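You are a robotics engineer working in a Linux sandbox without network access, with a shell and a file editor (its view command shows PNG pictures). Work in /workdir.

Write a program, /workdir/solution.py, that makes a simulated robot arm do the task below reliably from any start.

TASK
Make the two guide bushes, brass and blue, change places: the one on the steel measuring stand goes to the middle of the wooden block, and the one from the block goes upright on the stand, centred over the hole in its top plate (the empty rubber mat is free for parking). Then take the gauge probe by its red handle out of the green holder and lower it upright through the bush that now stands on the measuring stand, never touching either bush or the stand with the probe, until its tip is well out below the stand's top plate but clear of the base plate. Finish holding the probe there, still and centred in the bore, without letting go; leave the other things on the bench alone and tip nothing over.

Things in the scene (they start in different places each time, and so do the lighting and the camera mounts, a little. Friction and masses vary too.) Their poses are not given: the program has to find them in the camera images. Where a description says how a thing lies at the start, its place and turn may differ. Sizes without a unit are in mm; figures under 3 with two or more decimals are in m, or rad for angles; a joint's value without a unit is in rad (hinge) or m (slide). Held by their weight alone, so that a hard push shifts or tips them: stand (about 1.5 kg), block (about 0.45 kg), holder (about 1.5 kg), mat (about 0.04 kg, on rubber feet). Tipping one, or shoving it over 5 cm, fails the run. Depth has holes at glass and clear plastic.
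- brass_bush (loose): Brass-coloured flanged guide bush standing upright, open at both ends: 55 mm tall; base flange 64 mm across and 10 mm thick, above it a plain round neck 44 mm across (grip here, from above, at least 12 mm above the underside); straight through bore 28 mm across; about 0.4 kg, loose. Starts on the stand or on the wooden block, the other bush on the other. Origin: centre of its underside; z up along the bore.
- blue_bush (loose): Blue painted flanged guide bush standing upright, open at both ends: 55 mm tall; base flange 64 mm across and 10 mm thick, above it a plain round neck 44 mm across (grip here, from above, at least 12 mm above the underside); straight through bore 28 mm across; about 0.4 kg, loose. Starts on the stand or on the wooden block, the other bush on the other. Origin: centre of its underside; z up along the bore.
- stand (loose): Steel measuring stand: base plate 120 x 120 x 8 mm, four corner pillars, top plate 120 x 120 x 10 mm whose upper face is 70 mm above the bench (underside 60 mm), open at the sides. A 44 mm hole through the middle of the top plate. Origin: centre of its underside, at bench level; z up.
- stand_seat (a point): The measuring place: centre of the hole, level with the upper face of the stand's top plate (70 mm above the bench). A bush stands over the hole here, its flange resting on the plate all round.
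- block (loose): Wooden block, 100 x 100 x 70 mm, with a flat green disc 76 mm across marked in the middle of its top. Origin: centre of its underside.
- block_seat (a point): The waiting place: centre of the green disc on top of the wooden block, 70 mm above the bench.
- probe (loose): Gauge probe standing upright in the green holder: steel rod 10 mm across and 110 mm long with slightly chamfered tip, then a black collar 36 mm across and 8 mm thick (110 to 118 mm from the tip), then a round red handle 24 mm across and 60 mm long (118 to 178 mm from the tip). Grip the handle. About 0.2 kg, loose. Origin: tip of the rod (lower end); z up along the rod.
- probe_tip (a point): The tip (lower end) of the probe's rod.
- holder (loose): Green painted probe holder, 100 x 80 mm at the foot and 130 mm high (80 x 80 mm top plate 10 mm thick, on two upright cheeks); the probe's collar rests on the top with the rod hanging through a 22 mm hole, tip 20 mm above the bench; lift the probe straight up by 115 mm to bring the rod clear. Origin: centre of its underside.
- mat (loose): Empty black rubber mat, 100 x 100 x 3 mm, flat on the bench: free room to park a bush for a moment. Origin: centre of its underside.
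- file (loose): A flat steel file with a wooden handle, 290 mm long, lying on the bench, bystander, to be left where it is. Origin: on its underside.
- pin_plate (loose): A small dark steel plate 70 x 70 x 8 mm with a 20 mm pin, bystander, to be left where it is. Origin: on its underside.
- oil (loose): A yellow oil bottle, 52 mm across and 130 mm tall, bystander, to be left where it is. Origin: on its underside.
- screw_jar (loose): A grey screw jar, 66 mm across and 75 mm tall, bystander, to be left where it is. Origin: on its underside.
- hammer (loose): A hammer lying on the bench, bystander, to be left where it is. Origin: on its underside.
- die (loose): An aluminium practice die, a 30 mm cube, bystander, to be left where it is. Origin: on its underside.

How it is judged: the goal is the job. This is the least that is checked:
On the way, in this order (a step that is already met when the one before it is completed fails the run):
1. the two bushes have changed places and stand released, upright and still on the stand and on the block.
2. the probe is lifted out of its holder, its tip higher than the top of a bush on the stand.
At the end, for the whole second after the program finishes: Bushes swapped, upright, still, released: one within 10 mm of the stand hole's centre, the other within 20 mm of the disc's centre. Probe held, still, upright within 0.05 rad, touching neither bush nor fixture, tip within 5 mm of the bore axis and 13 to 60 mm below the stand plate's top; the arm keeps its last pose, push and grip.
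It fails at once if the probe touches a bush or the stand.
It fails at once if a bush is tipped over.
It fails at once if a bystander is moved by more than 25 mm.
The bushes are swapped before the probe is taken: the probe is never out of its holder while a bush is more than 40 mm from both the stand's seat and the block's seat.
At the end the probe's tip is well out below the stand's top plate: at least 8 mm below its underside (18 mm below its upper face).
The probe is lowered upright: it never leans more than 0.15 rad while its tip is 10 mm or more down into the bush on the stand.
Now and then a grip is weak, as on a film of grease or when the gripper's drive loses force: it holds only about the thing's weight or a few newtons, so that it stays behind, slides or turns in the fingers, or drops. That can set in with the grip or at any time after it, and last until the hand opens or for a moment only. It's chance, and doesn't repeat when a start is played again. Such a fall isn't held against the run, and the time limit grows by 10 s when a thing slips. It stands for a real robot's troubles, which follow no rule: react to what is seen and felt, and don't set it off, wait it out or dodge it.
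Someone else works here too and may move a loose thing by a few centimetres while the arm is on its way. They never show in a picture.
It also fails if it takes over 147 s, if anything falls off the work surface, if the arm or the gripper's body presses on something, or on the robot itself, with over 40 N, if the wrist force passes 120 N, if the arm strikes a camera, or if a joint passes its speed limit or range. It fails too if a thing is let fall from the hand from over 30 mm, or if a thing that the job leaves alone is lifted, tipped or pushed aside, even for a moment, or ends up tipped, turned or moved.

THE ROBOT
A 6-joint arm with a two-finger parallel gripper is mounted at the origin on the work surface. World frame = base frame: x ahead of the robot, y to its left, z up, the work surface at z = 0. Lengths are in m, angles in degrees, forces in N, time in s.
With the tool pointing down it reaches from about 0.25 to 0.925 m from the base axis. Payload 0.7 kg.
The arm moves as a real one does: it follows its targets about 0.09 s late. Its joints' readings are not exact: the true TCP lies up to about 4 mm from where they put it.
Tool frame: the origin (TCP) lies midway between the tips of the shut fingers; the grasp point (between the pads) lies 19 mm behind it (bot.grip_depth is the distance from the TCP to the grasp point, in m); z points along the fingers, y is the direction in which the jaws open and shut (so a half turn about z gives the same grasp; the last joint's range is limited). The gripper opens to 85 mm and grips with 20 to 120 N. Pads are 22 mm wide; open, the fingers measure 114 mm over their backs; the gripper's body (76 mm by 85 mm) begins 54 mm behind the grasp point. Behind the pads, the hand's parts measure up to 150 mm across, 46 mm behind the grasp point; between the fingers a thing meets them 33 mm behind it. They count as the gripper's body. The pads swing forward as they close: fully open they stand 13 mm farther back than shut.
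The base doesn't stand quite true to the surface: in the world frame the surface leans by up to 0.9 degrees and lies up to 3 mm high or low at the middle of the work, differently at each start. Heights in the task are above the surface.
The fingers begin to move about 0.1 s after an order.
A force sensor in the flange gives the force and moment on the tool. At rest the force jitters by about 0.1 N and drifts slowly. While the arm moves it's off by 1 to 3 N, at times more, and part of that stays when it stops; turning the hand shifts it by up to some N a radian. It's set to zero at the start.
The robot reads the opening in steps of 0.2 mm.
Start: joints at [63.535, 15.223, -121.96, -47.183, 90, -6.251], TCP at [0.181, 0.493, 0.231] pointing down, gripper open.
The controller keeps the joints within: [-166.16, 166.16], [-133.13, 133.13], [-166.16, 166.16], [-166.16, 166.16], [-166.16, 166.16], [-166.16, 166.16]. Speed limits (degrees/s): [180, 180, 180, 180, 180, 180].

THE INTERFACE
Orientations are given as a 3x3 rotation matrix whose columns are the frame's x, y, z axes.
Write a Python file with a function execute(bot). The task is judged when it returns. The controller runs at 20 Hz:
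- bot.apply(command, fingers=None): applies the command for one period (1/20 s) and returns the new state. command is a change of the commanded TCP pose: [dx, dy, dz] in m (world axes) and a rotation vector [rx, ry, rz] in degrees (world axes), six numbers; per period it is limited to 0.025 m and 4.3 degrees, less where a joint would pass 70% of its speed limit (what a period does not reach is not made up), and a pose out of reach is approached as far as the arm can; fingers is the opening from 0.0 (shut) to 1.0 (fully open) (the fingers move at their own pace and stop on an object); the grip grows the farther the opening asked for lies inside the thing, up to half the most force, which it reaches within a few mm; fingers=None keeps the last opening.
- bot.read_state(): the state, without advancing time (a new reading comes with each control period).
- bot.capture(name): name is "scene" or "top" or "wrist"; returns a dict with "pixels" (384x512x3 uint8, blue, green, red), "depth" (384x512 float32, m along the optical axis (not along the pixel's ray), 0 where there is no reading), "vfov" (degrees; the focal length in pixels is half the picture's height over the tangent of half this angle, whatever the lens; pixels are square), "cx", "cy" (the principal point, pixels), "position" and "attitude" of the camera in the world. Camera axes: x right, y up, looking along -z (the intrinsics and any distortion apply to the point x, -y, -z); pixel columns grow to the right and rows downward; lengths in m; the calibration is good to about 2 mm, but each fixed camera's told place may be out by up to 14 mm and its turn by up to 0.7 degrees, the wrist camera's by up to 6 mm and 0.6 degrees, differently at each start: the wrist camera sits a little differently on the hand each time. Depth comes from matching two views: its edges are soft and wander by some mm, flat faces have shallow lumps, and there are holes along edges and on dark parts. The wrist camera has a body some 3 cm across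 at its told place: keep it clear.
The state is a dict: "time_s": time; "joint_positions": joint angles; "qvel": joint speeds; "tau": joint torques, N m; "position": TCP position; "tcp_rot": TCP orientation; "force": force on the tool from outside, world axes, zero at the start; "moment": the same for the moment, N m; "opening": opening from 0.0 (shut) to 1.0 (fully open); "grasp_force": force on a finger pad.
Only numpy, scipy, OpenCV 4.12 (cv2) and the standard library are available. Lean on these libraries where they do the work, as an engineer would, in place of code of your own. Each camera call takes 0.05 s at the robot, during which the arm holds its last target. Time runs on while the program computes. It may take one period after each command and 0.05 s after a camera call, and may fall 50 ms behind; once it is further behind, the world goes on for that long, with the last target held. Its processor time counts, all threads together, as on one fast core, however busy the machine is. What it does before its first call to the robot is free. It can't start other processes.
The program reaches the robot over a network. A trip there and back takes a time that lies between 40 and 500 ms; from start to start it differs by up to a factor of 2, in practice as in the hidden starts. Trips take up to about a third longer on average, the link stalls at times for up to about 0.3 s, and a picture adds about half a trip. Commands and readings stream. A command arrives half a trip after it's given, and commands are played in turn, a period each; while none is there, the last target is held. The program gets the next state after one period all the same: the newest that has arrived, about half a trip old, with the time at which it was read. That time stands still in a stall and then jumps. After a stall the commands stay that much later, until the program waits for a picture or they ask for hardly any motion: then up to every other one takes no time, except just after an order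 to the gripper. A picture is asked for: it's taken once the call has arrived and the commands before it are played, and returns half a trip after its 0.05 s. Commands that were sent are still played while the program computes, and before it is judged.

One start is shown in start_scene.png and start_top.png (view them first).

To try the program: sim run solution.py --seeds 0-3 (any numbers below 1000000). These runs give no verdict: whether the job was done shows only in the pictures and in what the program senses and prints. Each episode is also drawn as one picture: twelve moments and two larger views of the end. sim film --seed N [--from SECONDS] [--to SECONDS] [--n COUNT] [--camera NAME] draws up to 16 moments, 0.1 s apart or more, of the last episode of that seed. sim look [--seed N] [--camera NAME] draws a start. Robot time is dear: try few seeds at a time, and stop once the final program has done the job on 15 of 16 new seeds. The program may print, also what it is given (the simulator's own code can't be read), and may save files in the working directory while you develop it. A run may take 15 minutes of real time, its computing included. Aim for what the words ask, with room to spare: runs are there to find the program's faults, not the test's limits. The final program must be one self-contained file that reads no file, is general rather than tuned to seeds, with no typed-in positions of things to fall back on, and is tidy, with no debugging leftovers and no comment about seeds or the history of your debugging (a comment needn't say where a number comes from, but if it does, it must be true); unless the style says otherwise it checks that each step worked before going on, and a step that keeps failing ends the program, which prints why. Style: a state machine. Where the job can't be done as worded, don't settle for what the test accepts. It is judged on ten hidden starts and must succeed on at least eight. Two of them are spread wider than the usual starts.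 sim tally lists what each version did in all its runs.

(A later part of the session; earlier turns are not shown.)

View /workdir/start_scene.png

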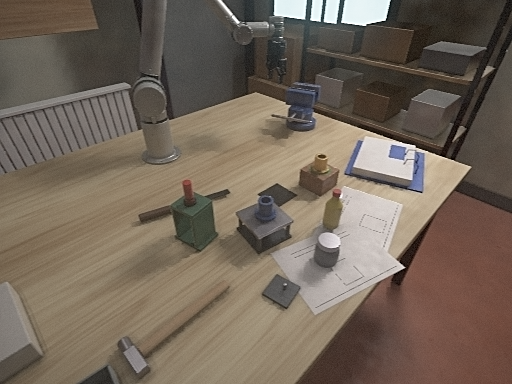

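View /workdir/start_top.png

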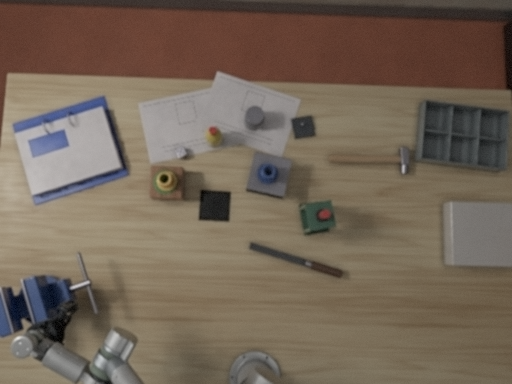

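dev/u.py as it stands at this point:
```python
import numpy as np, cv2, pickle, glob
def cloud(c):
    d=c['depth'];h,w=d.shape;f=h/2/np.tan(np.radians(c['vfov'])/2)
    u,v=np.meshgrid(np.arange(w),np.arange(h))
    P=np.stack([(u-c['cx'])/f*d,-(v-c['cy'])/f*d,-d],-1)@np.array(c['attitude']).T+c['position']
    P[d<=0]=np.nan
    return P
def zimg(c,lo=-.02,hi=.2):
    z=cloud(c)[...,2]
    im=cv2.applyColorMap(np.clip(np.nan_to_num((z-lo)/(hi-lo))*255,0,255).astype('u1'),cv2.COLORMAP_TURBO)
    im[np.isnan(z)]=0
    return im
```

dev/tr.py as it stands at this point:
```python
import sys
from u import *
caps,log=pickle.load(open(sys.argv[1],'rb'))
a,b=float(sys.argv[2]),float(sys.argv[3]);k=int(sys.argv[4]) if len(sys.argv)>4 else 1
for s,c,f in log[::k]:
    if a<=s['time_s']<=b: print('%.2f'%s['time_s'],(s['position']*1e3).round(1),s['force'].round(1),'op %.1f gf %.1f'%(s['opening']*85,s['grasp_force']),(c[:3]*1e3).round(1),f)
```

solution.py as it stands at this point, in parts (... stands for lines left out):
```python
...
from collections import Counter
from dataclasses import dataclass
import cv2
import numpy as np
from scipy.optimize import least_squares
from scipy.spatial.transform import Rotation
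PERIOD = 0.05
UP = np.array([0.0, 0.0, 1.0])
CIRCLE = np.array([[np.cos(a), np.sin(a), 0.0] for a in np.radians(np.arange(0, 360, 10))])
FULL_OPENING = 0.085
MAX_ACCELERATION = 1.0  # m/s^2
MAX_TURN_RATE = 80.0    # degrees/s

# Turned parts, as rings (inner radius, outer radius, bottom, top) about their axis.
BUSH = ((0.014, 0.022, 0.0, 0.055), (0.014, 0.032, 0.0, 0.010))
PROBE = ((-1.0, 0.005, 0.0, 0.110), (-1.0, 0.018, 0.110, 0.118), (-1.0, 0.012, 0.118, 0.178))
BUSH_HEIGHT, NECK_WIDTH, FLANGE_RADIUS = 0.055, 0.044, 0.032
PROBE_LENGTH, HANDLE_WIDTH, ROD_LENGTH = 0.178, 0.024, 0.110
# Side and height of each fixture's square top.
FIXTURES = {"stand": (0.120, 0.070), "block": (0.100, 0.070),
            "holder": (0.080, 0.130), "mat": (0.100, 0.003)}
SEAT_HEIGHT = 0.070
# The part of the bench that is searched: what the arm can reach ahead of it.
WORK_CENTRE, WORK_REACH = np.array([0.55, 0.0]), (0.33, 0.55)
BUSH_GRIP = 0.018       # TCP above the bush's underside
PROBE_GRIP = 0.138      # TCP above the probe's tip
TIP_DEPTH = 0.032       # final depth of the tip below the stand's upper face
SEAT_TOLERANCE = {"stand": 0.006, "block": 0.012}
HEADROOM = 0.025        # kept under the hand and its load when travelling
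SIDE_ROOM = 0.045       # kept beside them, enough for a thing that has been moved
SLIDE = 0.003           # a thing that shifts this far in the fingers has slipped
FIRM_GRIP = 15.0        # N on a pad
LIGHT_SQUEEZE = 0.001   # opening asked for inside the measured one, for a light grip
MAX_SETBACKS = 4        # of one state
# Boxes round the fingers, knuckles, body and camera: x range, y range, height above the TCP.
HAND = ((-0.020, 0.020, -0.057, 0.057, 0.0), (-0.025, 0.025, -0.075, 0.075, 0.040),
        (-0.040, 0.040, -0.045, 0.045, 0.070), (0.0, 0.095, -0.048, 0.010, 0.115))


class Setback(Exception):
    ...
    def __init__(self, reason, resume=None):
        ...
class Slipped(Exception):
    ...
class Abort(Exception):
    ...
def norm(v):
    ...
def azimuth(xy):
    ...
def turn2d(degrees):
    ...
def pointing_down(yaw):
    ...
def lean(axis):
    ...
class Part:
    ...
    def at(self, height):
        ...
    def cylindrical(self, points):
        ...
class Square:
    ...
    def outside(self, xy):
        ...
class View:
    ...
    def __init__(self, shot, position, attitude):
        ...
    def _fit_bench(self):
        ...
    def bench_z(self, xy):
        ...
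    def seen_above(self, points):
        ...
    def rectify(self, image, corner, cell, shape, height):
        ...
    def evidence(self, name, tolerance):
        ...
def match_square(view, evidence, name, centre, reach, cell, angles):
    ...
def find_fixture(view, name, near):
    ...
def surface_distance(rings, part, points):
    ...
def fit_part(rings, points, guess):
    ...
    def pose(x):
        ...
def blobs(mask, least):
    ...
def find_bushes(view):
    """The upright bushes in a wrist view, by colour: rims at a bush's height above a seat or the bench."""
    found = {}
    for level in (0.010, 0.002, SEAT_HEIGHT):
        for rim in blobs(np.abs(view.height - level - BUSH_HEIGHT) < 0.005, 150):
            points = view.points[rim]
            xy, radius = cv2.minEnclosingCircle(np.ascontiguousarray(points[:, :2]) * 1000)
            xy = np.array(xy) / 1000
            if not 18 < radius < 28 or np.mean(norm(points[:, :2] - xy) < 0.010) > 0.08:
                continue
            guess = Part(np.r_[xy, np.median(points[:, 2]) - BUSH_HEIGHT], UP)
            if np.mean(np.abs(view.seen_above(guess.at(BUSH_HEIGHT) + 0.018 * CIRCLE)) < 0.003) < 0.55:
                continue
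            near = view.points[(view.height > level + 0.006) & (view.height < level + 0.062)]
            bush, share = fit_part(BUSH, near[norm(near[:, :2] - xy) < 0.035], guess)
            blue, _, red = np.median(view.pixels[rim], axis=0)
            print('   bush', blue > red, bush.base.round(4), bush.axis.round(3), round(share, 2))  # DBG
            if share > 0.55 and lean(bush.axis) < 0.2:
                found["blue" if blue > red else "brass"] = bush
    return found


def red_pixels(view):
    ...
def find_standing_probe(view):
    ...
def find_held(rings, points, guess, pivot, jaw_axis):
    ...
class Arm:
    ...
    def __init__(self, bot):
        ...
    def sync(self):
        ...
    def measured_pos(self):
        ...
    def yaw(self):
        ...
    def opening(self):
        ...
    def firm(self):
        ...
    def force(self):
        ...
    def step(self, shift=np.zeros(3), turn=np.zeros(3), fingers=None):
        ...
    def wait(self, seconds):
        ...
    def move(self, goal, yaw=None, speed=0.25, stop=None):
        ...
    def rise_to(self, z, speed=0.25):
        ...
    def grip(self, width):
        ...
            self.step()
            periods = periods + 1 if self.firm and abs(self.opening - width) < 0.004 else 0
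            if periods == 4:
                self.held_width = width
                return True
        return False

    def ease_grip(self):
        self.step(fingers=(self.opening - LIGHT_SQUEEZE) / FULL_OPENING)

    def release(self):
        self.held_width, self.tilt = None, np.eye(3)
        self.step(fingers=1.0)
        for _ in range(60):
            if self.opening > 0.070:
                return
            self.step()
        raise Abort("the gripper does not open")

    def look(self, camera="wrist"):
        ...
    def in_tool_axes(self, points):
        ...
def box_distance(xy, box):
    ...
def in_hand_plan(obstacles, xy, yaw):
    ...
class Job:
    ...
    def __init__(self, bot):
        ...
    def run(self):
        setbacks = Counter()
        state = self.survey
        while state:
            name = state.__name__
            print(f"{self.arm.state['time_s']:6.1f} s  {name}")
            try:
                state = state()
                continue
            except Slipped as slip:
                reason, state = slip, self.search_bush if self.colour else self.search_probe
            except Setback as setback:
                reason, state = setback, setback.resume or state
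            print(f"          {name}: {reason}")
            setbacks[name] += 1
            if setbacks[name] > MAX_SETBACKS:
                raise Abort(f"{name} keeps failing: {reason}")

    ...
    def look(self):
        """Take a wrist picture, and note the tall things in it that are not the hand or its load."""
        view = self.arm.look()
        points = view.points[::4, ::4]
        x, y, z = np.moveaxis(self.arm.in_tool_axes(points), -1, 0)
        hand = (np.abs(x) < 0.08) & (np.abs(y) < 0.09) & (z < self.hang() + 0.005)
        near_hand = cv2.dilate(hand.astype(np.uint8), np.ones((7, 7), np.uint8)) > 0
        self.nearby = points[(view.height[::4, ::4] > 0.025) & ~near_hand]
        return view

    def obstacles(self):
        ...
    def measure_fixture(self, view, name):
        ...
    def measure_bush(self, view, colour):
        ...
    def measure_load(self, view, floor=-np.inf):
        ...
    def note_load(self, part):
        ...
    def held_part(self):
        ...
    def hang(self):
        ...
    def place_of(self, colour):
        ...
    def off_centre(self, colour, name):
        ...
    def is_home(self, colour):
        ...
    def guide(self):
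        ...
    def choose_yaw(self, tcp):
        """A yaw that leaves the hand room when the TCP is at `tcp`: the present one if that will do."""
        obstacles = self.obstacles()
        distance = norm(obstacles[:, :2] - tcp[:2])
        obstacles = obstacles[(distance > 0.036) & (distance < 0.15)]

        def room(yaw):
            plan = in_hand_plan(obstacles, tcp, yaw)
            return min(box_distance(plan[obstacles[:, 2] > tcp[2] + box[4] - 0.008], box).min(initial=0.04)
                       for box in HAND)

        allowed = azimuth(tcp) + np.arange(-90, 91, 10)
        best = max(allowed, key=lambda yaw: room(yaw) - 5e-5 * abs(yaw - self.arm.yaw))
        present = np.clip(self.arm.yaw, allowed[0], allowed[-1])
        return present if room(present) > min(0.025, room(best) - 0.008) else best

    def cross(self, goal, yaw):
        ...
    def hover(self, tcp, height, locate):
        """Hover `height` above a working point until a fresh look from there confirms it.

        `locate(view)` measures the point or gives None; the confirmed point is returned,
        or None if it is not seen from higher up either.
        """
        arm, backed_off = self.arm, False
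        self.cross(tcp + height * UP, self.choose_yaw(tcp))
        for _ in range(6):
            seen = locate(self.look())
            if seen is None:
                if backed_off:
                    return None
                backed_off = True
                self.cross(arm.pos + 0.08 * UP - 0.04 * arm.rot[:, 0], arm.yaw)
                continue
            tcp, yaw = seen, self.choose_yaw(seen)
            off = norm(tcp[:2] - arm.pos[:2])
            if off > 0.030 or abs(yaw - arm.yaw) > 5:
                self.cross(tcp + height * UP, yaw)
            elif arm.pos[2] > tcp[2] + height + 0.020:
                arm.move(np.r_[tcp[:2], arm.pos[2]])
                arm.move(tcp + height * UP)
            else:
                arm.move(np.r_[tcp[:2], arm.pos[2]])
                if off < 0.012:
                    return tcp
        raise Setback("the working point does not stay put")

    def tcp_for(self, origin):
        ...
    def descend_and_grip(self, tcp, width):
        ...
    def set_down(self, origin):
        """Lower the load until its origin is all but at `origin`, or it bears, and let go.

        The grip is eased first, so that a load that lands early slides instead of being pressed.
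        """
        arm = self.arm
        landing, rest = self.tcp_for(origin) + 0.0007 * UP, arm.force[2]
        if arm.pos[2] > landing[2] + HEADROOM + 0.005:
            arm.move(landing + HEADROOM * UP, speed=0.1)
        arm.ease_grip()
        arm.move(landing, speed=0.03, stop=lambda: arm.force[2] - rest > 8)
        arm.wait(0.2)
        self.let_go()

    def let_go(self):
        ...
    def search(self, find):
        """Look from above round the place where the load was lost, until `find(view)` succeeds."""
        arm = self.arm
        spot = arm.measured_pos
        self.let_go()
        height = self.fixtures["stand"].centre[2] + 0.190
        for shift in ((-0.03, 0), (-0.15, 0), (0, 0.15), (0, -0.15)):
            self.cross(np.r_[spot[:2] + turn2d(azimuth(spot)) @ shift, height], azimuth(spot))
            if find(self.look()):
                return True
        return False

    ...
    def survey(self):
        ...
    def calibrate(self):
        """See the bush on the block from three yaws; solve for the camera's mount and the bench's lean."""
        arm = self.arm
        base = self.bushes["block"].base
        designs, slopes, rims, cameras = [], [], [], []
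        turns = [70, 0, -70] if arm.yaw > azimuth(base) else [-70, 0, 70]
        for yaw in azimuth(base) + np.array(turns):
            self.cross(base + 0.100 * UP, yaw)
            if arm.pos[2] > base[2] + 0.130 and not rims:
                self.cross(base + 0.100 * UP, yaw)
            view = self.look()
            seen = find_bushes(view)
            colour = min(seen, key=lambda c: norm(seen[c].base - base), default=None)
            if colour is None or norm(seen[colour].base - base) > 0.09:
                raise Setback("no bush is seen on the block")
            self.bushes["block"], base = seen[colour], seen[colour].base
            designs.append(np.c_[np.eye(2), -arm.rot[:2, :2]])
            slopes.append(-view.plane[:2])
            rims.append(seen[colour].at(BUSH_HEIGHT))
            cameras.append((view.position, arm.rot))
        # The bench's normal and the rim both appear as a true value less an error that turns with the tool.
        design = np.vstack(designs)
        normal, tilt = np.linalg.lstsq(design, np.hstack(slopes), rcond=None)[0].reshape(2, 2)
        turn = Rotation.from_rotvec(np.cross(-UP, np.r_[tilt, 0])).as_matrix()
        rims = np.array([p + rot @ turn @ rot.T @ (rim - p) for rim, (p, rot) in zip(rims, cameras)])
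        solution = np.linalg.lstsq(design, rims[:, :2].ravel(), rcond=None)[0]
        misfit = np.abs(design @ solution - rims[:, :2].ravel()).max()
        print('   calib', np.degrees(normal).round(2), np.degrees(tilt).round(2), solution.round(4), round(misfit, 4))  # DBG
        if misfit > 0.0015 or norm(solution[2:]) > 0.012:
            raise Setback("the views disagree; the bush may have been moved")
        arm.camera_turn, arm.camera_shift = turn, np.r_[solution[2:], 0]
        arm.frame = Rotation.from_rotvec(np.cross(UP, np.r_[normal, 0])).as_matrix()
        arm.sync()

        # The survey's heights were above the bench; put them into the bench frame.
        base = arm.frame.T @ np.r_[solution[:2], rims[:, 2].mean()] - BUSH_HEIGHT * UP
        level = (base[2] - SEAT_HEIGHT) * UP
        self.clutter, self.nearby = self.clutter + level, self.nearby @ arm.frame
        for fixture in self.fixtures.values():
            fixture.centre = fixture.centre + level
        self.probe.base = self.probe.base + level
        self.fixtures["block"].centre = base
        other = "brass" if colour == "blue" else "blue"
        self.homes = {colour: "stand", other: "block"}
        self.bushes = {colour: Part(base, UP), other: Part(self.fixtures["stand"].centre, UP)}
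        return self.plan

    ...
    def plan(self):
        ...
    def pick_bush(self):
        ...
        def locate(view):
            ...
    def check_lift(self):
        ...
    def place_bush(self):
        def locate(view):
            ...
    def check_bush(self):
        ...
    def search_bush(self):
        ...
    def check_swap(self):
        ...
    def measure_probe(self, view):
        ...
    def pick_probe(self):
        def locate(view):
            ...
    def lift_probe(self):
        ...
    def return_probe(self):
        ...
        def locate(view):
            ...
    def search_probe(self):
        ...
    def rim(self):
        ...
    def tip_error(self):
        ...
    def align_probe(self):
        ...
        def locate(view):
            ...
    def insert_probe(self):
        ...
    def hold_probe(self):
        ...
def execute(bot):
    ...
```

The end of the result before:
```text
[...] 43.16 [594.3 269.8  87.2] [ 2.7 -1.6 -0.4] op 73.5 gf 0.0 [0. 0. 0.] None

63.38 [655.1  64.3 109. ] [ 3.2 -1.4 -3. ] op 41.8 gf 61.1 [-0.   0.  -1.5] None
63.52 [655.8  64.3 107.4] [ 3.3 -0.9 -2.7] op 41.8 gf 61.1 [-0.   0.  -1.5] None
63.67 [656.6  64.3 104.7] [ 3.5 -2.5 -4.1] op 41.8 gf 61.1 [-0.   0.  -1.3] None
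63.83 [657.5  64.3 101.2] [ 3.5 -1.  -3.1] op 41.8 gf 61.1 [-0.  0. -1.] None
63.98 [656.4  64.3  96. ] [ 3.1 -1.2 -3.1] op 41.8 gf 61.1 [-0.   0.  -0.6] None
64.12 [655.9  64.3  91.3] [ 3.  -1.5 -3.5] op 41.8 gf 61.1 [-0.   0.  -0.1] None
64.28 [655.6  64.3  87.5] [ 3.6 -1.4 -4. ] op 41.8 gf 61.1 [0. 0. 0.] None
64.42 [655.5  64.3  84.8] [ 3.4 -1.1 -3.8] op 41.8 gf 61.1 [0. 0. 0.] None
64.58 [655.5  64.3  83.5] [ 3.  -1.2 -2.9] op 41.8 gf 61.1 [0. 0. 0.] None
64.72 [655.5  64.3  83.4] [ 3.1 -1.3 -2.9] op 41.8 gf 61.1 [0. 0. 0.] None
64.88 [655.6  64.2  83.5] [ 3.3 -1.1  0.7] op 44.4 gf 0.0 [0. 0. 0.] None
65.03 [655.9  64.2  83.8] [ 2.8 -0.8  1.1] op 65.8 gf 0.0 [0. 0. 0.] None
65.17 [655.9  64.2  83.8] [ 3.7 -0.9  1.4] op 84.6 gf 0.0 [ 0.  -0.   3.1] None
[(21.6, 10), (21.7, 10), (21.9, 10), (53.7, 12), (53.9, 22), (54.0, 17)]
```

```bash
cd /workdir; sed -i 's/^LIGHT_SQUEEZE = 0.001   #/LIGHT_SQUEEZE = 0.0006  #/' solution.py; cat solution.py dev/tail.py > dev/rec.py; sim run dev/rec.py --seeds 6-9 > dev/o1.txt; grep -vE '^ {7}(bush|held|fixture|probe|top) ' dev/o1.txt | grep -vE ' s  (plan|check_bush|check_lift)$'; grep -E '^ {7}top' dev/o1.txt | awk '{print $2,$NF}' | xargs
```

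```text
seed 6: ran (80.58 s, 1.76 s of it while the program computed)
  peaks (forces smoothed over 0.04 s; joint_speed as a share of its limit): {'wrist_N': 10.69, 'joint_speed': 0.53}
  printed:
       0.0 s  survey
       0.7 s  calibrate
       calib [ 0.69 -0.14] [-0.19 -0.2 ] [ 0.5224  0.2545  0.0014 -0.0024] 0.0002
       9.4 s  pick_bush
      16.7 s  place_bush
              brass bush on the mat, 1.0 mm off centre
      24.4 s  pick_bush
      32.7 s  place_bush
              blue bush on the block, 0.2 mm off centre
      39.9 s  pick_bush
      47.4 s  place_bush
              brass bush on the stand, 2.2 mm off centre
      54.3 s  check_swap
      57.4 s  pick_probe
      64.3 s  lift_probe
      67.6 s  align_probe
      72.9 s  insert_probe
      75.3 s  hold_probe
              tip 0.6 mm off the axis, 31.9 mm deep, leaning 0.007 rad
              tip 0.9 mm off the axis, 32.0 mm deep, leaning 0.002 rad
    Done: bushes swapped, probe held in the bore.
    /workdir/dev/r_217786806.pkl
seed 7: ran (82.84 s, 1.93 s of it while the program computed)
  peaks (forces smoothed over 0.04 s; joint_speed as a share of its limit): {'wrist_N': 18.59, 'joint_speed': 0.52}
  printed:
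       0.0 s  survey
       0.7 s  calibrate
       calib [-0.27 -0.67] [-0.38  0.09] [0.4456 0.3482 0.0013 0.0019] 0.0001
       8.8 s  pick_bush
      13.6 s  place_bush
              brass bush on the mat, 0.5 mm off centre
      21.4 s  pick_bush
      29.4 s  place_bush
              blue bush on the block, 1.0 mm off centre
      36.4 s  pick_bush
      45.4 s  place_bush
              brass bush on the stand, 0.9 mm off centre
      51.7 s  check_swap
      55.0 s  pick_probe
      62.2 s  lift_probe
      65.5 s  align_probe
      75.0 s  insert_probe
      77.5 s  hold_probe
              tip 1.2 mm off the axis, 32.0 mm deep, leaning 0.008 rad
              tip 1.0 mm off the axis, 32.0 mm deep, leaning 0.007 rad
    Done: bushes swapped, probe held in the bore.
    /workdir/dev/r_217785296.pkl
seed 8: ran (76.41 s, 1.78 s of it while the program computed)
  peaks (forces smoothed over 0.04 s; joint_speed as a share of its limit): {'wrist_N': 12.43, 'joint_speed': 0.53}
  printed:
       0.0 s  survey
       0.7 s  calibrate
       calib [0.36 0.05] [-0.11  0.27] [0.5487 0.2443 0.0032 0.0024] 0.0002
       9.3 s  pick_bush
      13.9 s  place_bush
              brass bush on the mat, 1.3 mm off centre
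      21.5 s  pick_bush
      28.2 s  place_bush
              blue bush on the block, 0.6 mm off centre
      34.7 s  pick_bush
      42.5 s  place_bush
              brass bush on the stand, 2.0 mm off centre
      49.2 s  check_swap
      51.6 s  pick_probe
      58.7 s  lift_probe
      61.8 s  align_probe
      68.8 s  insert_probe
      71.2 s  hold_probe
              tip 0.5 mm off the axis, 31.9 mm deep, leaning 0.006 rad
              tip 0.4 mm off the axis, 32.0 mm deep, leaning 0.000 rad
    Done: bushes swapped, probe held in the bore.
    /workdir/dev/r_217763796.pkl
seed 9: ran (85.03 s, 1.8 s of it while the program computed)
  peaks (forces smoothed over 0.04 s; joint_speed as a share of its limit): {'wrist_N': 13.58, 'joint_speed': 0.51}
  printed:
       0.0 s  survey
       0.7 s  calibrate
       calib [0.67 0.31] [0.34 0.1 ] [ 0.5304  0.4004  0.0026 -0.0023] 0.0001
       9.4 s  pick_bush
      14.8 s  place_bush
              brass bush on the mat, 0.8 mm off centre
      23.4 s  pick_bush
      34.5 s  place_bush
              blue bush on the block, 0.4 mm off centre
      42.0 s  pick_bush
      50.2 s  place_bush
              brass bush on the stand, 0.2 mm off centre
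      56.8 s  check_swap
      60.2 s  pick_probe
      68.3 s  lift_probe
      71.7 s  align_probe
      77.1 s  insert_probe
      79.6 s  hold_probe
              tip 0.4 mm off the axis, 32.1 mm deep, leaning 0.003 rad
              tip 0.5 mm off the axis, 32.0 mm deep, leaning 0.004 rad
    Done: bushes swapped, probe held in the bore.
    /workdir/dev/r_217803726.pkl
seed 6 drawn, picture: /workdir/pics/film_11_6.png
seed 7 drawn, picture: /workdir/pics/film_11_7.png
seed 8 drawn, picture: /workdir/pics/film_11_8.png
seed 9 drawn, picture: /workdir/pics/film_11_9.png
4 run
stand 0.82 block 0.77 holder 0.68 mat 0.74 stand 0.73 block 0.73 holder 0.6 mat 0.78 stand 0.71 block 0.76 holder 0.59 mat 0.73 stand 0.65 block 0.72 holder 0.62 mat 0.69
```

```bash
cd /workdir; awk '/^seed 7: /,/^seed 8: /' dev/o1.txt | sed -n '/align_probe/,/insert_probe/p'; awk '/^seed 9: /,0' dev/o1.txt | sed -n '/23.4 s  pick/,/34.5 s/p'; cat > dev/gf.py <<'E'
from u import *
import sys
for f in sys.argv[1:]:
    caps,log=pickle.load(open(f,'rb'))
    t=np.array([s['time_s'] for s,c,x in log]);g=np.array([s['grasp_force'] for s,c,x in log]);q=np.array([s['joint_positions'] for s,c,x in log])
    out=[];
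    for i in range(1,len(g)):
        if abs(g[i]-g[i-1])>8: out.append('%.1f:%d'%(t[i],g[i]))
    print(f,' '.join(out)); print('  q',q.min(0).round(),q.max(0).round(), 'Fmax t',t[np.argmax([np.linalg.norm(s['force']) for s,c,x in log])])
E
cd dev; python3 gf.py $(grep -o 'r_[0-9]*.pkl' o1.txt)
```

View /workdir/pics/film_11_7.png

```text
      65.5 s  align_probe
       held [-0.0008 -0.0002 -0.    ] [0.002 0.003 1.   ] 0.96 4433
       bush True [0.4489 0.3607 0.066 ] [-0.007 -0.01   1.   ] 0.8
       held [ 0.0003 -0.001   0.0001] [-0.003  0.008  1.   ] 0.96 4439
       bush True [0.4493 0.3609 0.0654] [-0.007  0.012  1.   ] 0.77
       bush False [0.4565 0.0812 0.0647] [ 0.004 -0.009  1.   ] 0.64
       fixture stand [0.455  0.08   0.0651] 0.8
       held [ 0.0004  0.0005 -0.0001] [0.004 0.004 1.   ] 0.97 4432
       bush True [0.4488 0.3608 0.066 ] [-0.003 -0.003  1.   ] 0.81
       bush False [0.4562 0.0799 0.0655] [-0.014 -0.002  1.   ] 0.79
       fixture stand [0.456  0.08   0.0658] 0.73
       held [-0.0002  0.0004  0.0001] [-0.004  0.005  1.   ] 0.96 4469
       bush True [0.449  0.3606 0.0663] [-0.002  0.002  1.   ] 0.84
       bush False [0.456  0.08   0.0658] [-0.008 -0.005  1.   ] 0.81
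       fixture stand [0.455 0.081 0.066] 0.72
      75.0 s  insert_probe
      23.4 s  pick_bush
       bush True [0.5712 0.0363 0.077 ] [-0.002  0.001  1.   ] 0.94
       fixture stand [0.574  0.035  0.0775] 0.83
       bush True [0.5716 0.0362 0.077 ] [-0.007  0.     1.   ] 0.92
       fixture stand [0.574  0.034  0.0775] 0.84
       bush False [0.4515 0.1523 0.0107] [0.008 0.005 1.   ] 0.91
       bush True [0.5714 0.0365 0.077 ] [-0.006 -0.001  1.   ] 0.93
       fixture stand [0.574  0.034  0.0775] 0.83
       bush False [0.4521 0.1528 0.0107] [-0.005  0.001  1.   ] 0.9
       bush True [0.5711 0.0367 0.0771] [-0.003 -0.004  1.   ] 0.94
       fixture stand [0.574  0.034  0.0775] 0.86
      33.6 s  check_lift
       held [-0.0004  0.0003 -0.0003] [0.001 0.002 1.   ] 0.96 10393
      34.5 s  place_bush
r_217786806.pkl 15.3:61 22.8:0 31.3:61 37.0:36 38.3:0 46.0:59 52.6:0 64.1:59
  q [ -38.   12. -144.  -97.   90.  -96.] [ 64.  44. -80. -20.  90.  64.] Fmax t 46.05
r_217785296.pkl 12.2:37 12.3:61 19.7:32 19.8:0 28.0:61 34.8:30 34.8:0 43.9:14 44.0:60 50.0:27 50.1:0 62.1:59
  q [ -45.  -10. -148. -105.   90.  -77.] [  64.   47. -111.  -18.   91.   82.] Fmax t 12.2167
r_217763796.pkl 12.5:62 20.0:35 20.0:0 26.9:62 33.1:33 33.1:0 41.2:51 41.2:59 47.6:18 47.6:0 58.5:59
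  q [ -45.    8. -146. -102.   90.  -76.] [ 64.  46. -94. -27.  90.  65.] Fmax t 41.1833
r_217803726.pkl 13.4:61 21.7:0 33.1:60 40.3:0 48.8:62 55.1:0 68.1:58
  q [ -34.   13. -138.  -92.   89.  -96.] [ 64.  44. -96. -28.  90.  65.] Fmax t 48.775
```

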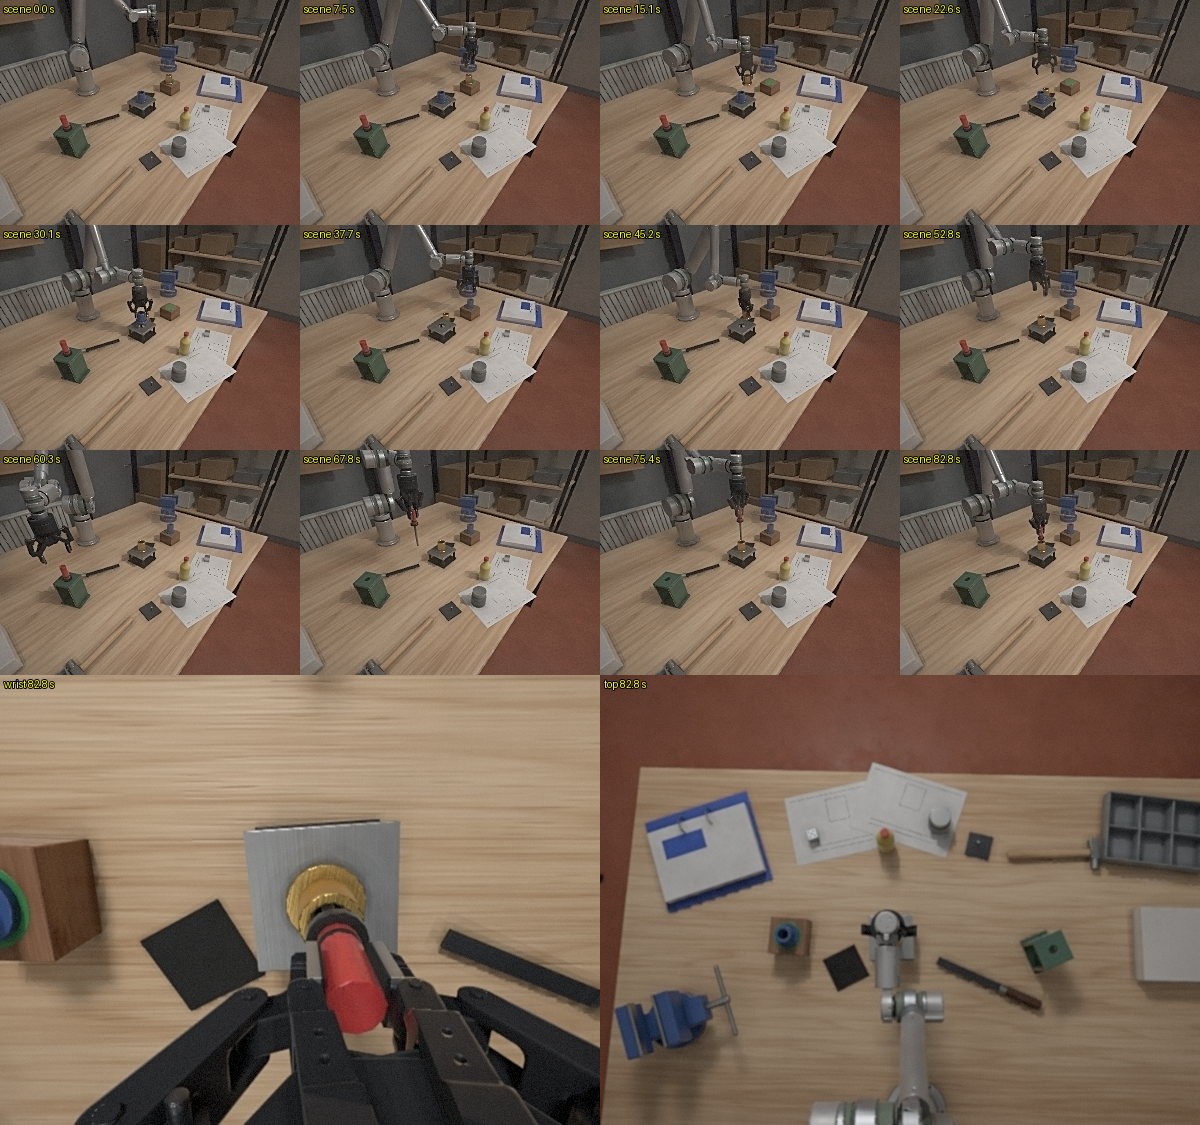

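```bash
cd /workdir/dev; python3 tr.py r_217785296.pkl 17.3 19.9 3; echo; python3 tr.py r_217803726.pkl 19.3 21.9 3; python3 -c "
from u import *
for f,a,b in (('r_217785296.pkl',65,75),('r_217803726.pkl',23,33)):
  caps,log=pickle.load(open(f,'rb'))
  for i,c in enumerate(caps):
    s=c['s']
    if a<s['time_s']<b: print(i,round(s['time_s'],1),s['position'].round(4),np.degrees(np.arctan2(s['tcp_rot'][1,0],s['tcp_rot'][0,0])).round())
"
```

```text
17.73 [371.3 203.6  47.4] [-1.6 -3.8 -4. ] op 42.0 gf 61.3 [0.1 0.2 0. ] None
17.88 [371.3 203.6  47.3] [-1.4 -3.7 -4.3] op 42.0 gf 61.3 [ 0.   0.  -0.3] None
18.02 [371.3 203.6  47.3] [-1.4 -3.8 -3.5] op 42.0 gf 61.3 [ 0.   0.  -0.8] None
18.18 [370.2 203.8  46.6] [-1.6 -3.6 -4.2] op 42.0 gf 61.3 [ 0.   0.  -1.2] None
18.32 [370.1 203.7  46.5] [-1.8 -3.8 -3.1] op 42.0 gf 61.3 [ 0.   0.  -1.4] None
18.48 [369.8 203.6  44.4] [-2.2 -3.5 -3.7] op 42.0 gf 61.3 [ 0.   0.  -1.5] None
18.62 [370.7 203.8  41.2] [-1.4 -3.5 -4.2] op 42.0 gf 61.3 [ 0.   0.  -1.3] None
18.77 [371.2 204.   37. ] [-1.  -3.7 -3.9] op 42.0 gf 61.3 [ 0.  0. -1.] None
18.93 [371.5 204.1  32.6] [-2.3 -3.8 -2.5] op 42.0 gf 61.3 [ 0.   0.  -0.6] None
19.07 [371.6 204.2  28.6] [-1.4 -3.9 -4. ] op 42.0 gf 61.3 [ 0.   0.  -0.1] None
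19.23 [371.7 204.2  25.3] [-0.9 -3.8 -3.9] op 42.0 gf 61.3 [0. 0. 0.] None
19.38 [372.  204.5  23.9] [-7.2 -6.6  8.7] op 42.3 gf 62.4 [0. 0. 0.] None
19.52 [372.2 204.6  23.9] [-8.7 -7.5 10.9] op 42.3 gf 62.7 [0. 0. 0.] None
19.68 [372.2 204.6  23.9] [-8.6 -7.  11. ] op 42.3 gf 62.7 [0. 0. 0.] None
19.82 [372.4 204.7  23.5] [-1.8 -3.1 -0.1] op 56.6 gf 0.0 [0. 0. 0.] None

19.63 [453.2 153.4  47.5] [-4.  -2.4 -4.4] op 42.5 gf 61.3 [ 0.1 -0.3  0. ] None
19.79 [453.2 153.3  47.4] [-3.9 -2.3 -4.3] op 42.5 gf 61.3 [-0.  -0.  -0.3] None
19.94 [453.2 153.3  47.4] [-4.  -2.  -4.3] op 42.5 gf 61.3 [-0.  -0.  -0.7] None
20.08 [453.5 152.4  47.4] [-4.  -2.2 -4.9] op 42.5 gf 61.3 [-0.  -0.  -1.1] None
20.23 [453.4 152.3  47.2] [-3.8 -2.2 -4.5] op 42.5 gf 61.4 [-0.  -0.  -1.4] None
20.39 [452.9 152.1  44.8] [-4.  -1.6 -4.3] op 42.5 gf 61.4 [-0.  -0.  -1.5] None
20.54 [453.2 152.2  41.9] [-3.8 -2.8 -4.1] op 42.5 gf 61.4 [-0.  -0.  -1.4] None
20.69 [453.4 152.2  38. ] [-3.4 -2.6 -4.3] op 42.5 gf 61.4 [-0.  -0.  -1.1] None
20.83 [453.4 152.3  33.9] [-3.8 -2.4 -4.4] op 42.5 gf 61.4 [-0.  -0.  -0.7] None
20.98 [453.4 152.2  29.6] [-3.8 -3.  -5.2] op 42.5 gf 61.4 [-0.  -0.  -0.3] None
21.13 [453.2 152.2  25.9] [-4.1 -2.3 -5.3] op 42.5 gf 61.4 [0. 0. 0.] None
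21.28 [453.1 152.2  23.3] [-4.3 -2.  -4.5] op 42.5 gf 61.4 [0. 0. 0.] 1.0
21.43 [453.1 152.2  23.1] [-10.1  -2.2   9.6] op 42.5 gf 62.6 [0. 0. 0.] None
21.59 [453.1 152.2  23.1] [-9.5 -2.1  8.8] op 42.5 gf 62.5 [0. 0. 0.] None
21.74 [453.1 152.2  22.9] [-3.7 -2.   0.7] op 47.2 gf 0.0 [0. 0. 0.] None
21.89 [452.9 152.1  22.4] [-3.4 -1.6 -0.1] op 68.8 gf 0.0 [0. 0. 0.] None
22 65.5 [ 0.4329 -0.3383  0.2879] 1.0
23 69.3 [0.4558 0.0747 0.3083] 1.0
24 71.3 [0.4153 0.0734 0.3894] 1.0
25 73.0 [0.4558 0.0783 0.2985] 1.0
26 75.0 [0.4543 0.0775 0.2742] 1.0
8 23.4 [0.4535 0.1523 0.0835] -21.0
9 26.1 [0.5871 0.036  0.1533] -21.0
10 27.4 [0.5731 0.0364 0.1535] -21.0
11 29.1 [0.5731 0.0381 0.1537] 14.0
12 30.7 [0.573  0.038  0.1528] 44.0
```

```bash
cd /workdir/dev; cat > t3.py <<'E'
import sys;sys.path.insert(0,'..')
from u import *
import solution as S
caps,log=pickle.load(open('r_217803726.pkl','rb'))
class B:
    def __init__(s,c):s.c=c
    def read_state(s):return s.c['s']
    def apply(s,*a):return s.c['s']
    def capture(s,n):return s.c
j=S.Job(B(caps[0]));j.survey();cl=j.clutter
ims=[]
for i in (10,11,12):
    j=S.Job(B(caps[i]));v=j.look();p=j.arm.pos
    im=np.zeros((500,500,3),'u1')
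    for pts,col in((j.nearby,(0,255,0)),(cl,(0,0,255))):
      for q in pts[pts[:,2]>.08]:cv2.circle(im,(int(250-(q[1]-p[1])*1500),int(250-(q[0]-p[0])*1500)),2,col,-1)
    cv2.circle(im,(250,250),54,(255,255,255));ims.append(im)
caps,log=pickle.load(open('r_217785296.pkl','rb'))
c=caps[23];v=S.View(c,c['position'],c['attitude']);m=abs(v.height-.125)<.005
row=[cv2.resize(a[120:245,230:355],(500,500),interpolation=0) for a in (c['pixels'],zimg(c,.05,.2),np.dstack([m*255]*3).astype('u1'))]
cv2.imwrite('../m.png',np.vstack([np.hstack(ims),np.hstack(row)]))
E
python3 t3.py; cat > press.py <<'E'

def _pl(self):
    a=self.arm; seat=self.bushes[self.colour].base
    a.move(self.tcp_for(seat)+0.001*UP,speed=.03)
    for i in range(16):
        a.move(a.pos-.0006*UP); a.wait(.5); print('PRESS',round(.6*(i+1)-1,1),a.force.round(1),round(a.measured_pos[2]*1e3,1))
        if norm(a.force)>95: break
    a.release(); raise Abort('test')
Job.check_lift=_pl
E
cd ..; cat solution.py dev/press.py > dev/rec.py; sim run dev/rec.py --seeds 10 | grep -E 'PRESS|seed|peak'
```

View /workdir/m.png

```text
   top stand [0.585 0.035 0.073] 0.65
   top block [0.55  0.41  0.071] 0.72
   top holder [ 0.545 -0.29   0.136] 0.62
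   top mat [0.47  0.16  0.006] 0.69
seed 10: ran (28.07 s, 0.15 s of it while the program computed)
  peaks (forces smoothed over 0.04 s; joint_speed as a share of its limit): {'wrist_N': 47.75, 'joint_speed': 0.43}
    PRESS -0.4 [ 3.5  0.4 -4.2] 94.2
    PRESS 0.2 [ 3.2 -0.  -2.8] 93.8
    PRESS 0.8 [ 1.2 -1.   6.3] 93.7
    PRESS 1.4 [-0.3 -1.1  9.7] 93.7
    PRESS 2.0 [-0.6 -1.4 12.7] 93.7
    PRESS 2.6 [-1.  -1.8 15.6] 93.7
    PRESS 3.2 [-2.1 -1.9 18.8] 93.7
    PRESS 3.8 [-2.5 -2.1 21.4] 93.7
    PRESS 4.4 [-3.3 -2.8 24.5] 93.7
    PRESS 5.0 [-3.7 -3.  27.7] 93.7
    PRESS 5.6 [-4.7 -3.5 30.7] 93.7
    PRESS 6.2 [-5.6 -3.6 33.8] 93.8
    PRESS 6.8 [-6.5 -4.3 36.9] 93.8
    PRESS 7.4 [-6.9 -4.3 39. ] 93.8
    PRESS 8.0 [-7.1 -5.  42.8] 93.8
    PRESS 8.6 [-8.5 -5.2 45.9] 93.8
seed 10 drawn, picture: /workdir/pics/film_12_10.png
```

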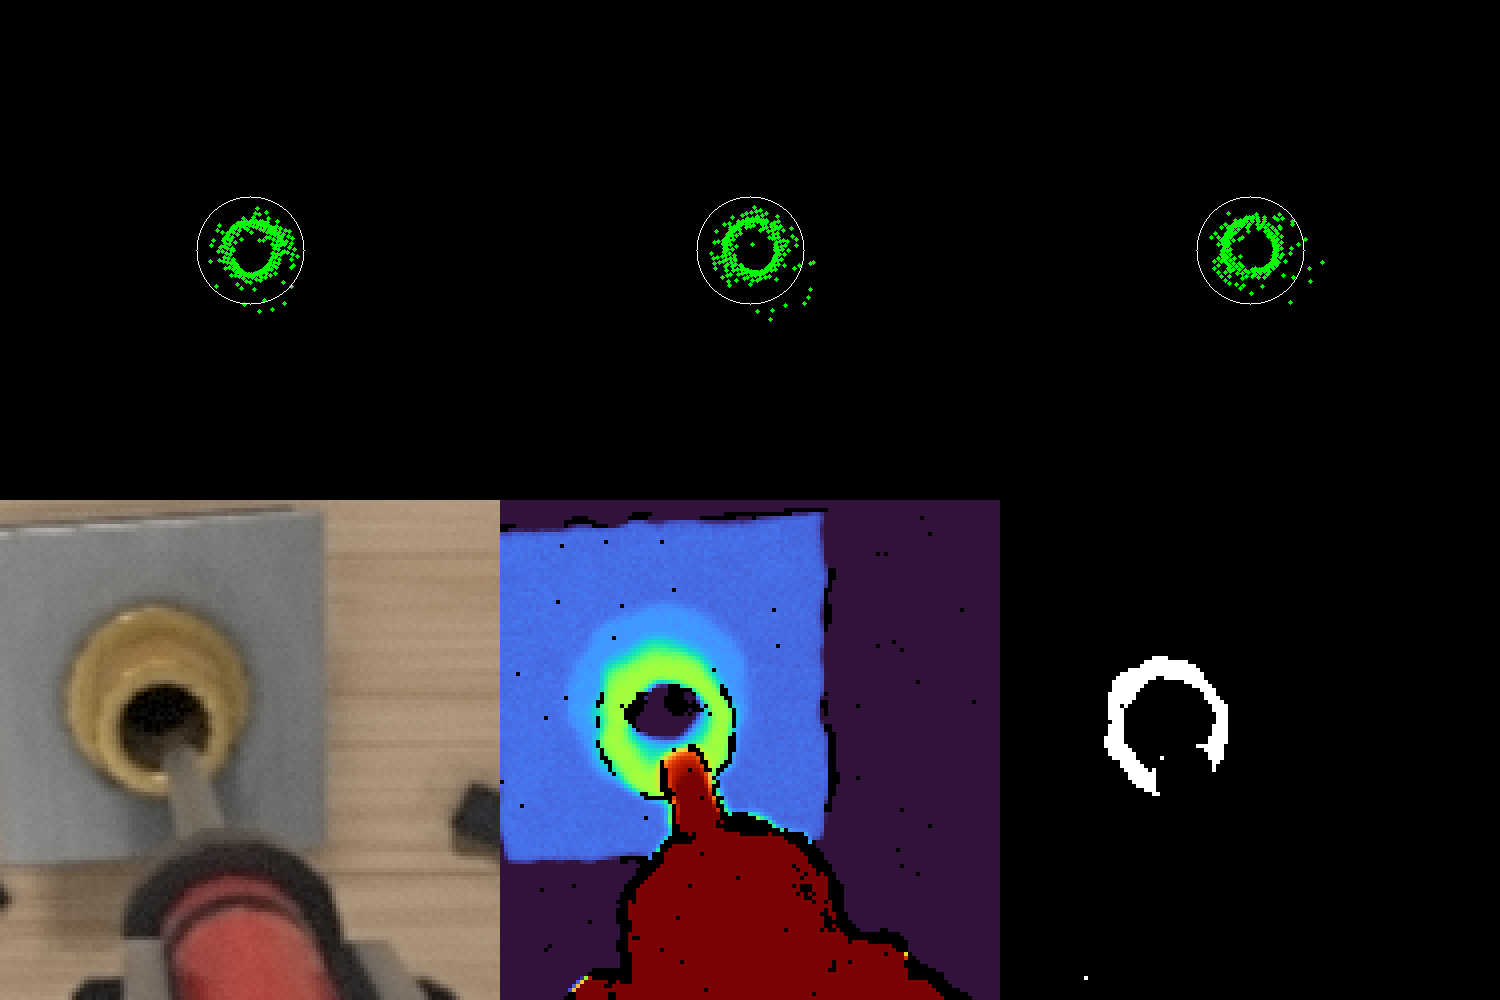

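```bash
cd /workdir; cat > dev/ed.py <<'E'
s=open('/workdir/solution.py').read()
def rep(a,b):
    global s
    assert s.count(a)==1,(s.count(a),a)
    s=s.replace(a,b)
def between(a,b,new):
    global s
    i=s.index(a);j=s.index(b,i) if b else len(s)
    s=s[:i]+new+s[j:]
def save(): open('/workdir/solution.py','w').write(s)
E
PYTHONPATH=dev python3 - <<'E'
from ed import *
between('LIGHT_SQUEEZE =','MAX_SETBACKS','')
between('    def ease_grip','    def release','')
rep('''and let go.

        The grip is eased first, so that a load that lands early slides instead of being pressed.
        """''','''and let go."""''')
rep('''        arm.ease_grip()
        arm.move(landing, speed=0.03,''','''        arm.move(landing, speed=0.02,''')
between('''            points = view.points[rim]''','''            near = view.points[(view.height > level''','''            points = view.points[rim].astype(float)
            if np.ptp(points[:, :2], axis=0).max() > 0.07:
                continue
            xy = least_squares(lambda c: norm(points[:, :2] - c) - RIM_RADIUS, points[:, :2].mean(axis=0),
                               x_scale=0.01, max_nfev=10).x
            guess = Part(np.r_[xy, np.median(points[:, 2]) - BUSH_HEIGHT], UP)
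            round_rim = view.seen_above(guess.at(BUSH_HEIGHT) + RIM_RADIUS * CIRCLE)
            in_bore = view.seen_above(guess.at(BUSH_HEIGHT) + 0.008 * CIRCLE)
            if np.mean(np.abs(round_rim) < 0.003) < 0.5 or np.mean(np.abs(in_bore) < 0.003) > 0.3:
                continue
''')
rep('''BUSH_HEIGHT, NECK_WIDTH, FLANGE_RADIUS = 0.055, 0.044, 0.032''','''BUSH_HEIGHT, NECK_WIDTH, FLANGE_RADIUS, RIM_RADIUS = 0.055, 0.044, 0.032, 0.018''')
rep('''        self.nearby = points[(view.height[::4, ::4] > 0.025) & ~near_hand]
''','''        steep = cv2.morphologyEx(np.nan_to_num(view.height), cv2.MORPH_GRADIENT, np.ones((3, 3), np.uint8)) > 0.006
        self.nearby = points[((view.height > 0.025) & ~steep)[::4, ::4] & ~near_hand]
''')
rep('(distance > 0.036)','(distance > 0.040)')
rep('''            else:
                arm.move(np.r_[tcp[:2], arm.pos[2]])
                if off < 0.012:
                    return tcp
''','''            elif off > 0.012:
                arm.rise_to(tcp[2] + height)
                arm.move(np.r_[tcp[:2], arm.pos[2]])
            else:
                arm.move(np.r_[tcp[:2], arm.pos[2]])
                return tcp
''')
rep('''            if arm.pos[2] > base[2] + 0.130 and not rims:
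                self.cross(base + 0.100 * UP, yaw)
''','')
rep('''        for shift in ((-0.03, 0), (-0.15, 0), (0, 0.15), (0, -0.15)):
            self.cross(np.r_[spot[:2] + turn2d(azimuth(spot)) @ shift, height], azimuth(spot))
''','''        for outward, sideways in ((-0.03, 0), (-0.15, 0), (-0.03, 0.15), (-0.03, -0.15)):
            xy = turn2d(azimuth(spot)) @ (max(norm(spot[:2]) + outward, 0.35), sideways)
            self.cross(np.r_[xy, height], azimuth(spot))
''')
save()
E
cd dev; cat > t4.py <<'E'
import sys,io,contextlib;sys.path.insert(0,'..')
from u import *
import solution as S
tops=[pickle.load(open(f,'rb'))['top'] for f in sorted(glob.glob('s_*'))]
runs=[pickle.load(open(f,'rb'))[0] for f in sorted(glob.glob('r_*'))]
for c in tops+[r[0] for r in runs]:
    v=S.View(c,c['position'],c['attitude']);F=[];o=''
    for n in S.FIXTURES:
        e=v.evidence(n,.02)
        for q in F:e[q.outside(v.points[...,:2])<0]=0
        q,s=S.match_square(v,e,n,S.WORK_CENTRE,S.WORK_REACH,.005,np.arange(0,90,9));F.append(q)
        ins=q.outside(v.points[...,:2])
        e[ins<.01]=-1
        q2,s2=S.match_square(v,e,n,S.WORK_CENTRE,S.WORK_REACH,.005,np.arange(0,90,9))
        o+=f'{n} {s:.2f}/{s2:.2f}{q2.centre[:2].round(2)} '
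    print(o,'matgrey',round(float(np.median(v.grey[ins<-.01])/np.median(v.grey[abs(v.height)<.02])),2))
for r in runs:
    o=[];mg=[];rr=[]
    for c in r[1:]:
        v=S.View(c,c['position'],c['attitude'])
        with contextlib.redirect_stdout(io.StringIO()): b=S.find_bushes(v)
        o.append(''.join(k[1]+str(int(round(x.base[2]/.07))) for k,x in sorted(b.items())) or '-')
        m=(abs(v.height-.003)<.001)&(v.grey<.7*np.median(v.grey[abs(v.height)<.004]))
        if m.sum()>1500: mg.append(np.median(v.grey[m])/np.median(v.grey[abs(v.height)<.004]))
        m=S.red_pixels(v)&(v.height>.19)&(v.height<.2)
        if m.sum()>300: p=np.median(v.pixels[m],0);rr.append(p[2]/max(p[:2]))
    print(' '.join(o),'| mat',np.round([min(mg),max(mg)],2),'red',np.round(min(rr),2))
E
python3 t4.py
```

```text
stand 0.72/0.33[0.6 0.2] block 0.77/0.42[ 0.42 -0.22] holder 0.55/0.27[0.25 0.55] mat 0.78/0.36[ 0.42 -0.23]  matgrey 0.24
stand 0.61/0.31[0.6  0.24] block 0.83/0.49[ 0.42 -0.32] holder 0.53/0.24[0.58 0.24] mat 0.78/0.42[ 0.42 -0.34]  matgrey 0.23
stand 0.69/0.31[0.5 0.2] block 0.75/0.52[ 0.55 -0.24] holder 0.64/0.25[0.23 0.55] mat 0.77/0.43[ 0.81 -0.09]  matgrey 0.31
stand 0.68/0.29[0.44 0.22] block 0.78/0.50[ 0.48 -0.26] holder 0.55/0.39[0.25 0.55] mat 0.74/0.42[ 0.49 -0.26]  matgrey 0.26
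stand 0.68/0.32[0.59 0.28] block 0.73/0.43[ 0.43 -0.24] holder 0.64/0.24[0.62 0.05] mat 0.75/0.42[ 0.73 -0.16]  matgrey 0.26
stand 0.71/0.30[0.56 0.22] block 0.76/0.55[ 0.51 -0.44] holder 0.59/0.28[0.26 0.55] mat 0.73/0.41[ 0.52 -0.43]  matgrey 0.26
stand 0.73/0.37[0.47 0.36] block 0.73/0.41[ 0.44 -0.36] holder 0.60/0.24[0.43 0.05] mat 0.78/0.39[ 0.76 -0.15]  matgrey 0.25
stand 0.82/0.31[0.53 0.24] block 0.77/0.37[ 0.61 -0.42] holder 0.68/0.28[0.24 0.55] mat 0.74/0.40[ 0.77 -0.13]  matgrey 0.37
stand 0.65/0.35[0.56 0.4 ] block 0.72/0.53[ 0.55 -0.3 ] holder 0.62/0.26[0.24 0.55] mat 0.69/0.38[ 0.56 -0.32]  matgrey 0.33
l1 l1 l1 l1 - - l0 r1 r1 - l0 l0 l0r1 l0 - - - l1 - r0 - l1 l1 l1 l1 - | mat [0.24 0.32] red 2.15
l1 l1 l1 l1 - - - l0 r1 r1 - l0r1 l0 l0 - l0 - - l1r1 l1r1 - - - l1r1 l1r1 l1r1 r1 r1 | mat [0.23 0.29] red 1.71
r1 r1 r1 r1 - - r0 r0 l1 - r0 l1r0 r0 r0 r0 - r1 l1r1 - - - l1r1 l1r1 l1r1 l1r1 - - | mat [0.27 0.34] red 1.9
r1 r1 r1 r1 - r1 r0 r0 l1 l1 - r0 l1r0 r0 r0 - - r1 l1r1 - - - l1r1 l1r1 l1r1 l1r1 r1 - - | mat [0.23 0.29] red 2.27
r1 r1 r1 r1 r1 - - - r0 l1r0 l1 - r0 l1r0 r0 r0 - - r1 l1r1 - - r1 r1 r1 r1 r1 r1 | mat [0.26 0.57] red 2.16
r1 r1 r1 r1 - - - r0 l1 l1 l1r0 l1r0 l1r0 - l1 r0 r0 - - r1 l1r1 - - - - r1 r1 r1 - r1 | mat [0.27 0.56] red 1.94
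```

```bash
cd /workdir/dev; grep 'fixture mat' o1.txt | awk '{print $NF}' | xargs; python3 - <<'E'
import sys;sys.path.insert(0,'..')
from u import *
import solution as S
r=pickle.load(open(sorted(glob.glob('r_*'))[0],'rb'))[0]
c=r[20];v=S.View(c,c['position'],c['attitude']);b=S.find_bushes(v)
im=c['pixels'].copy()
for x in b.values():
    u,w,k=v.lens@v.attitude.T@(x.at(.055)-v.position);cv2.circle(im,(int(u/k),int(w/k)),20,(0,0,255))
ims=[im]
for f in sorted(glob.glob('r_*'))[-2:]:
  best=(0,None)
  for c in pickle.load(open(f,'rb'))[0][1:]:
    v=S.View(c,c['position'],c['attitude']);bg=np.median(v.grey[abs(v.height)<.004]);m=(abs(v.height-.003)<.001)&(v.grey<.7*bg)
    if m.sum()>1500 and np.median(v.grey[m])/bg>best[0]:best=(np.median(v.grey[m])/bg,c)
  ims.append(best[1]['pixels'])
cv2.imwrite('../m.png',np.hstack(ims))
E
```

View /workdir/m.png

```text
0.62 0.57 0.84 0.87 0.85 0.61 0.62 0.86 0.9 0.88 0.58 0.6 0.83 0.87 0.84 0.57 0.53 0.76 0.86 0.84
   bush False [0.5281 0.0446 0.0146] [ 0.102 -0.028  0.994] 0.57
```

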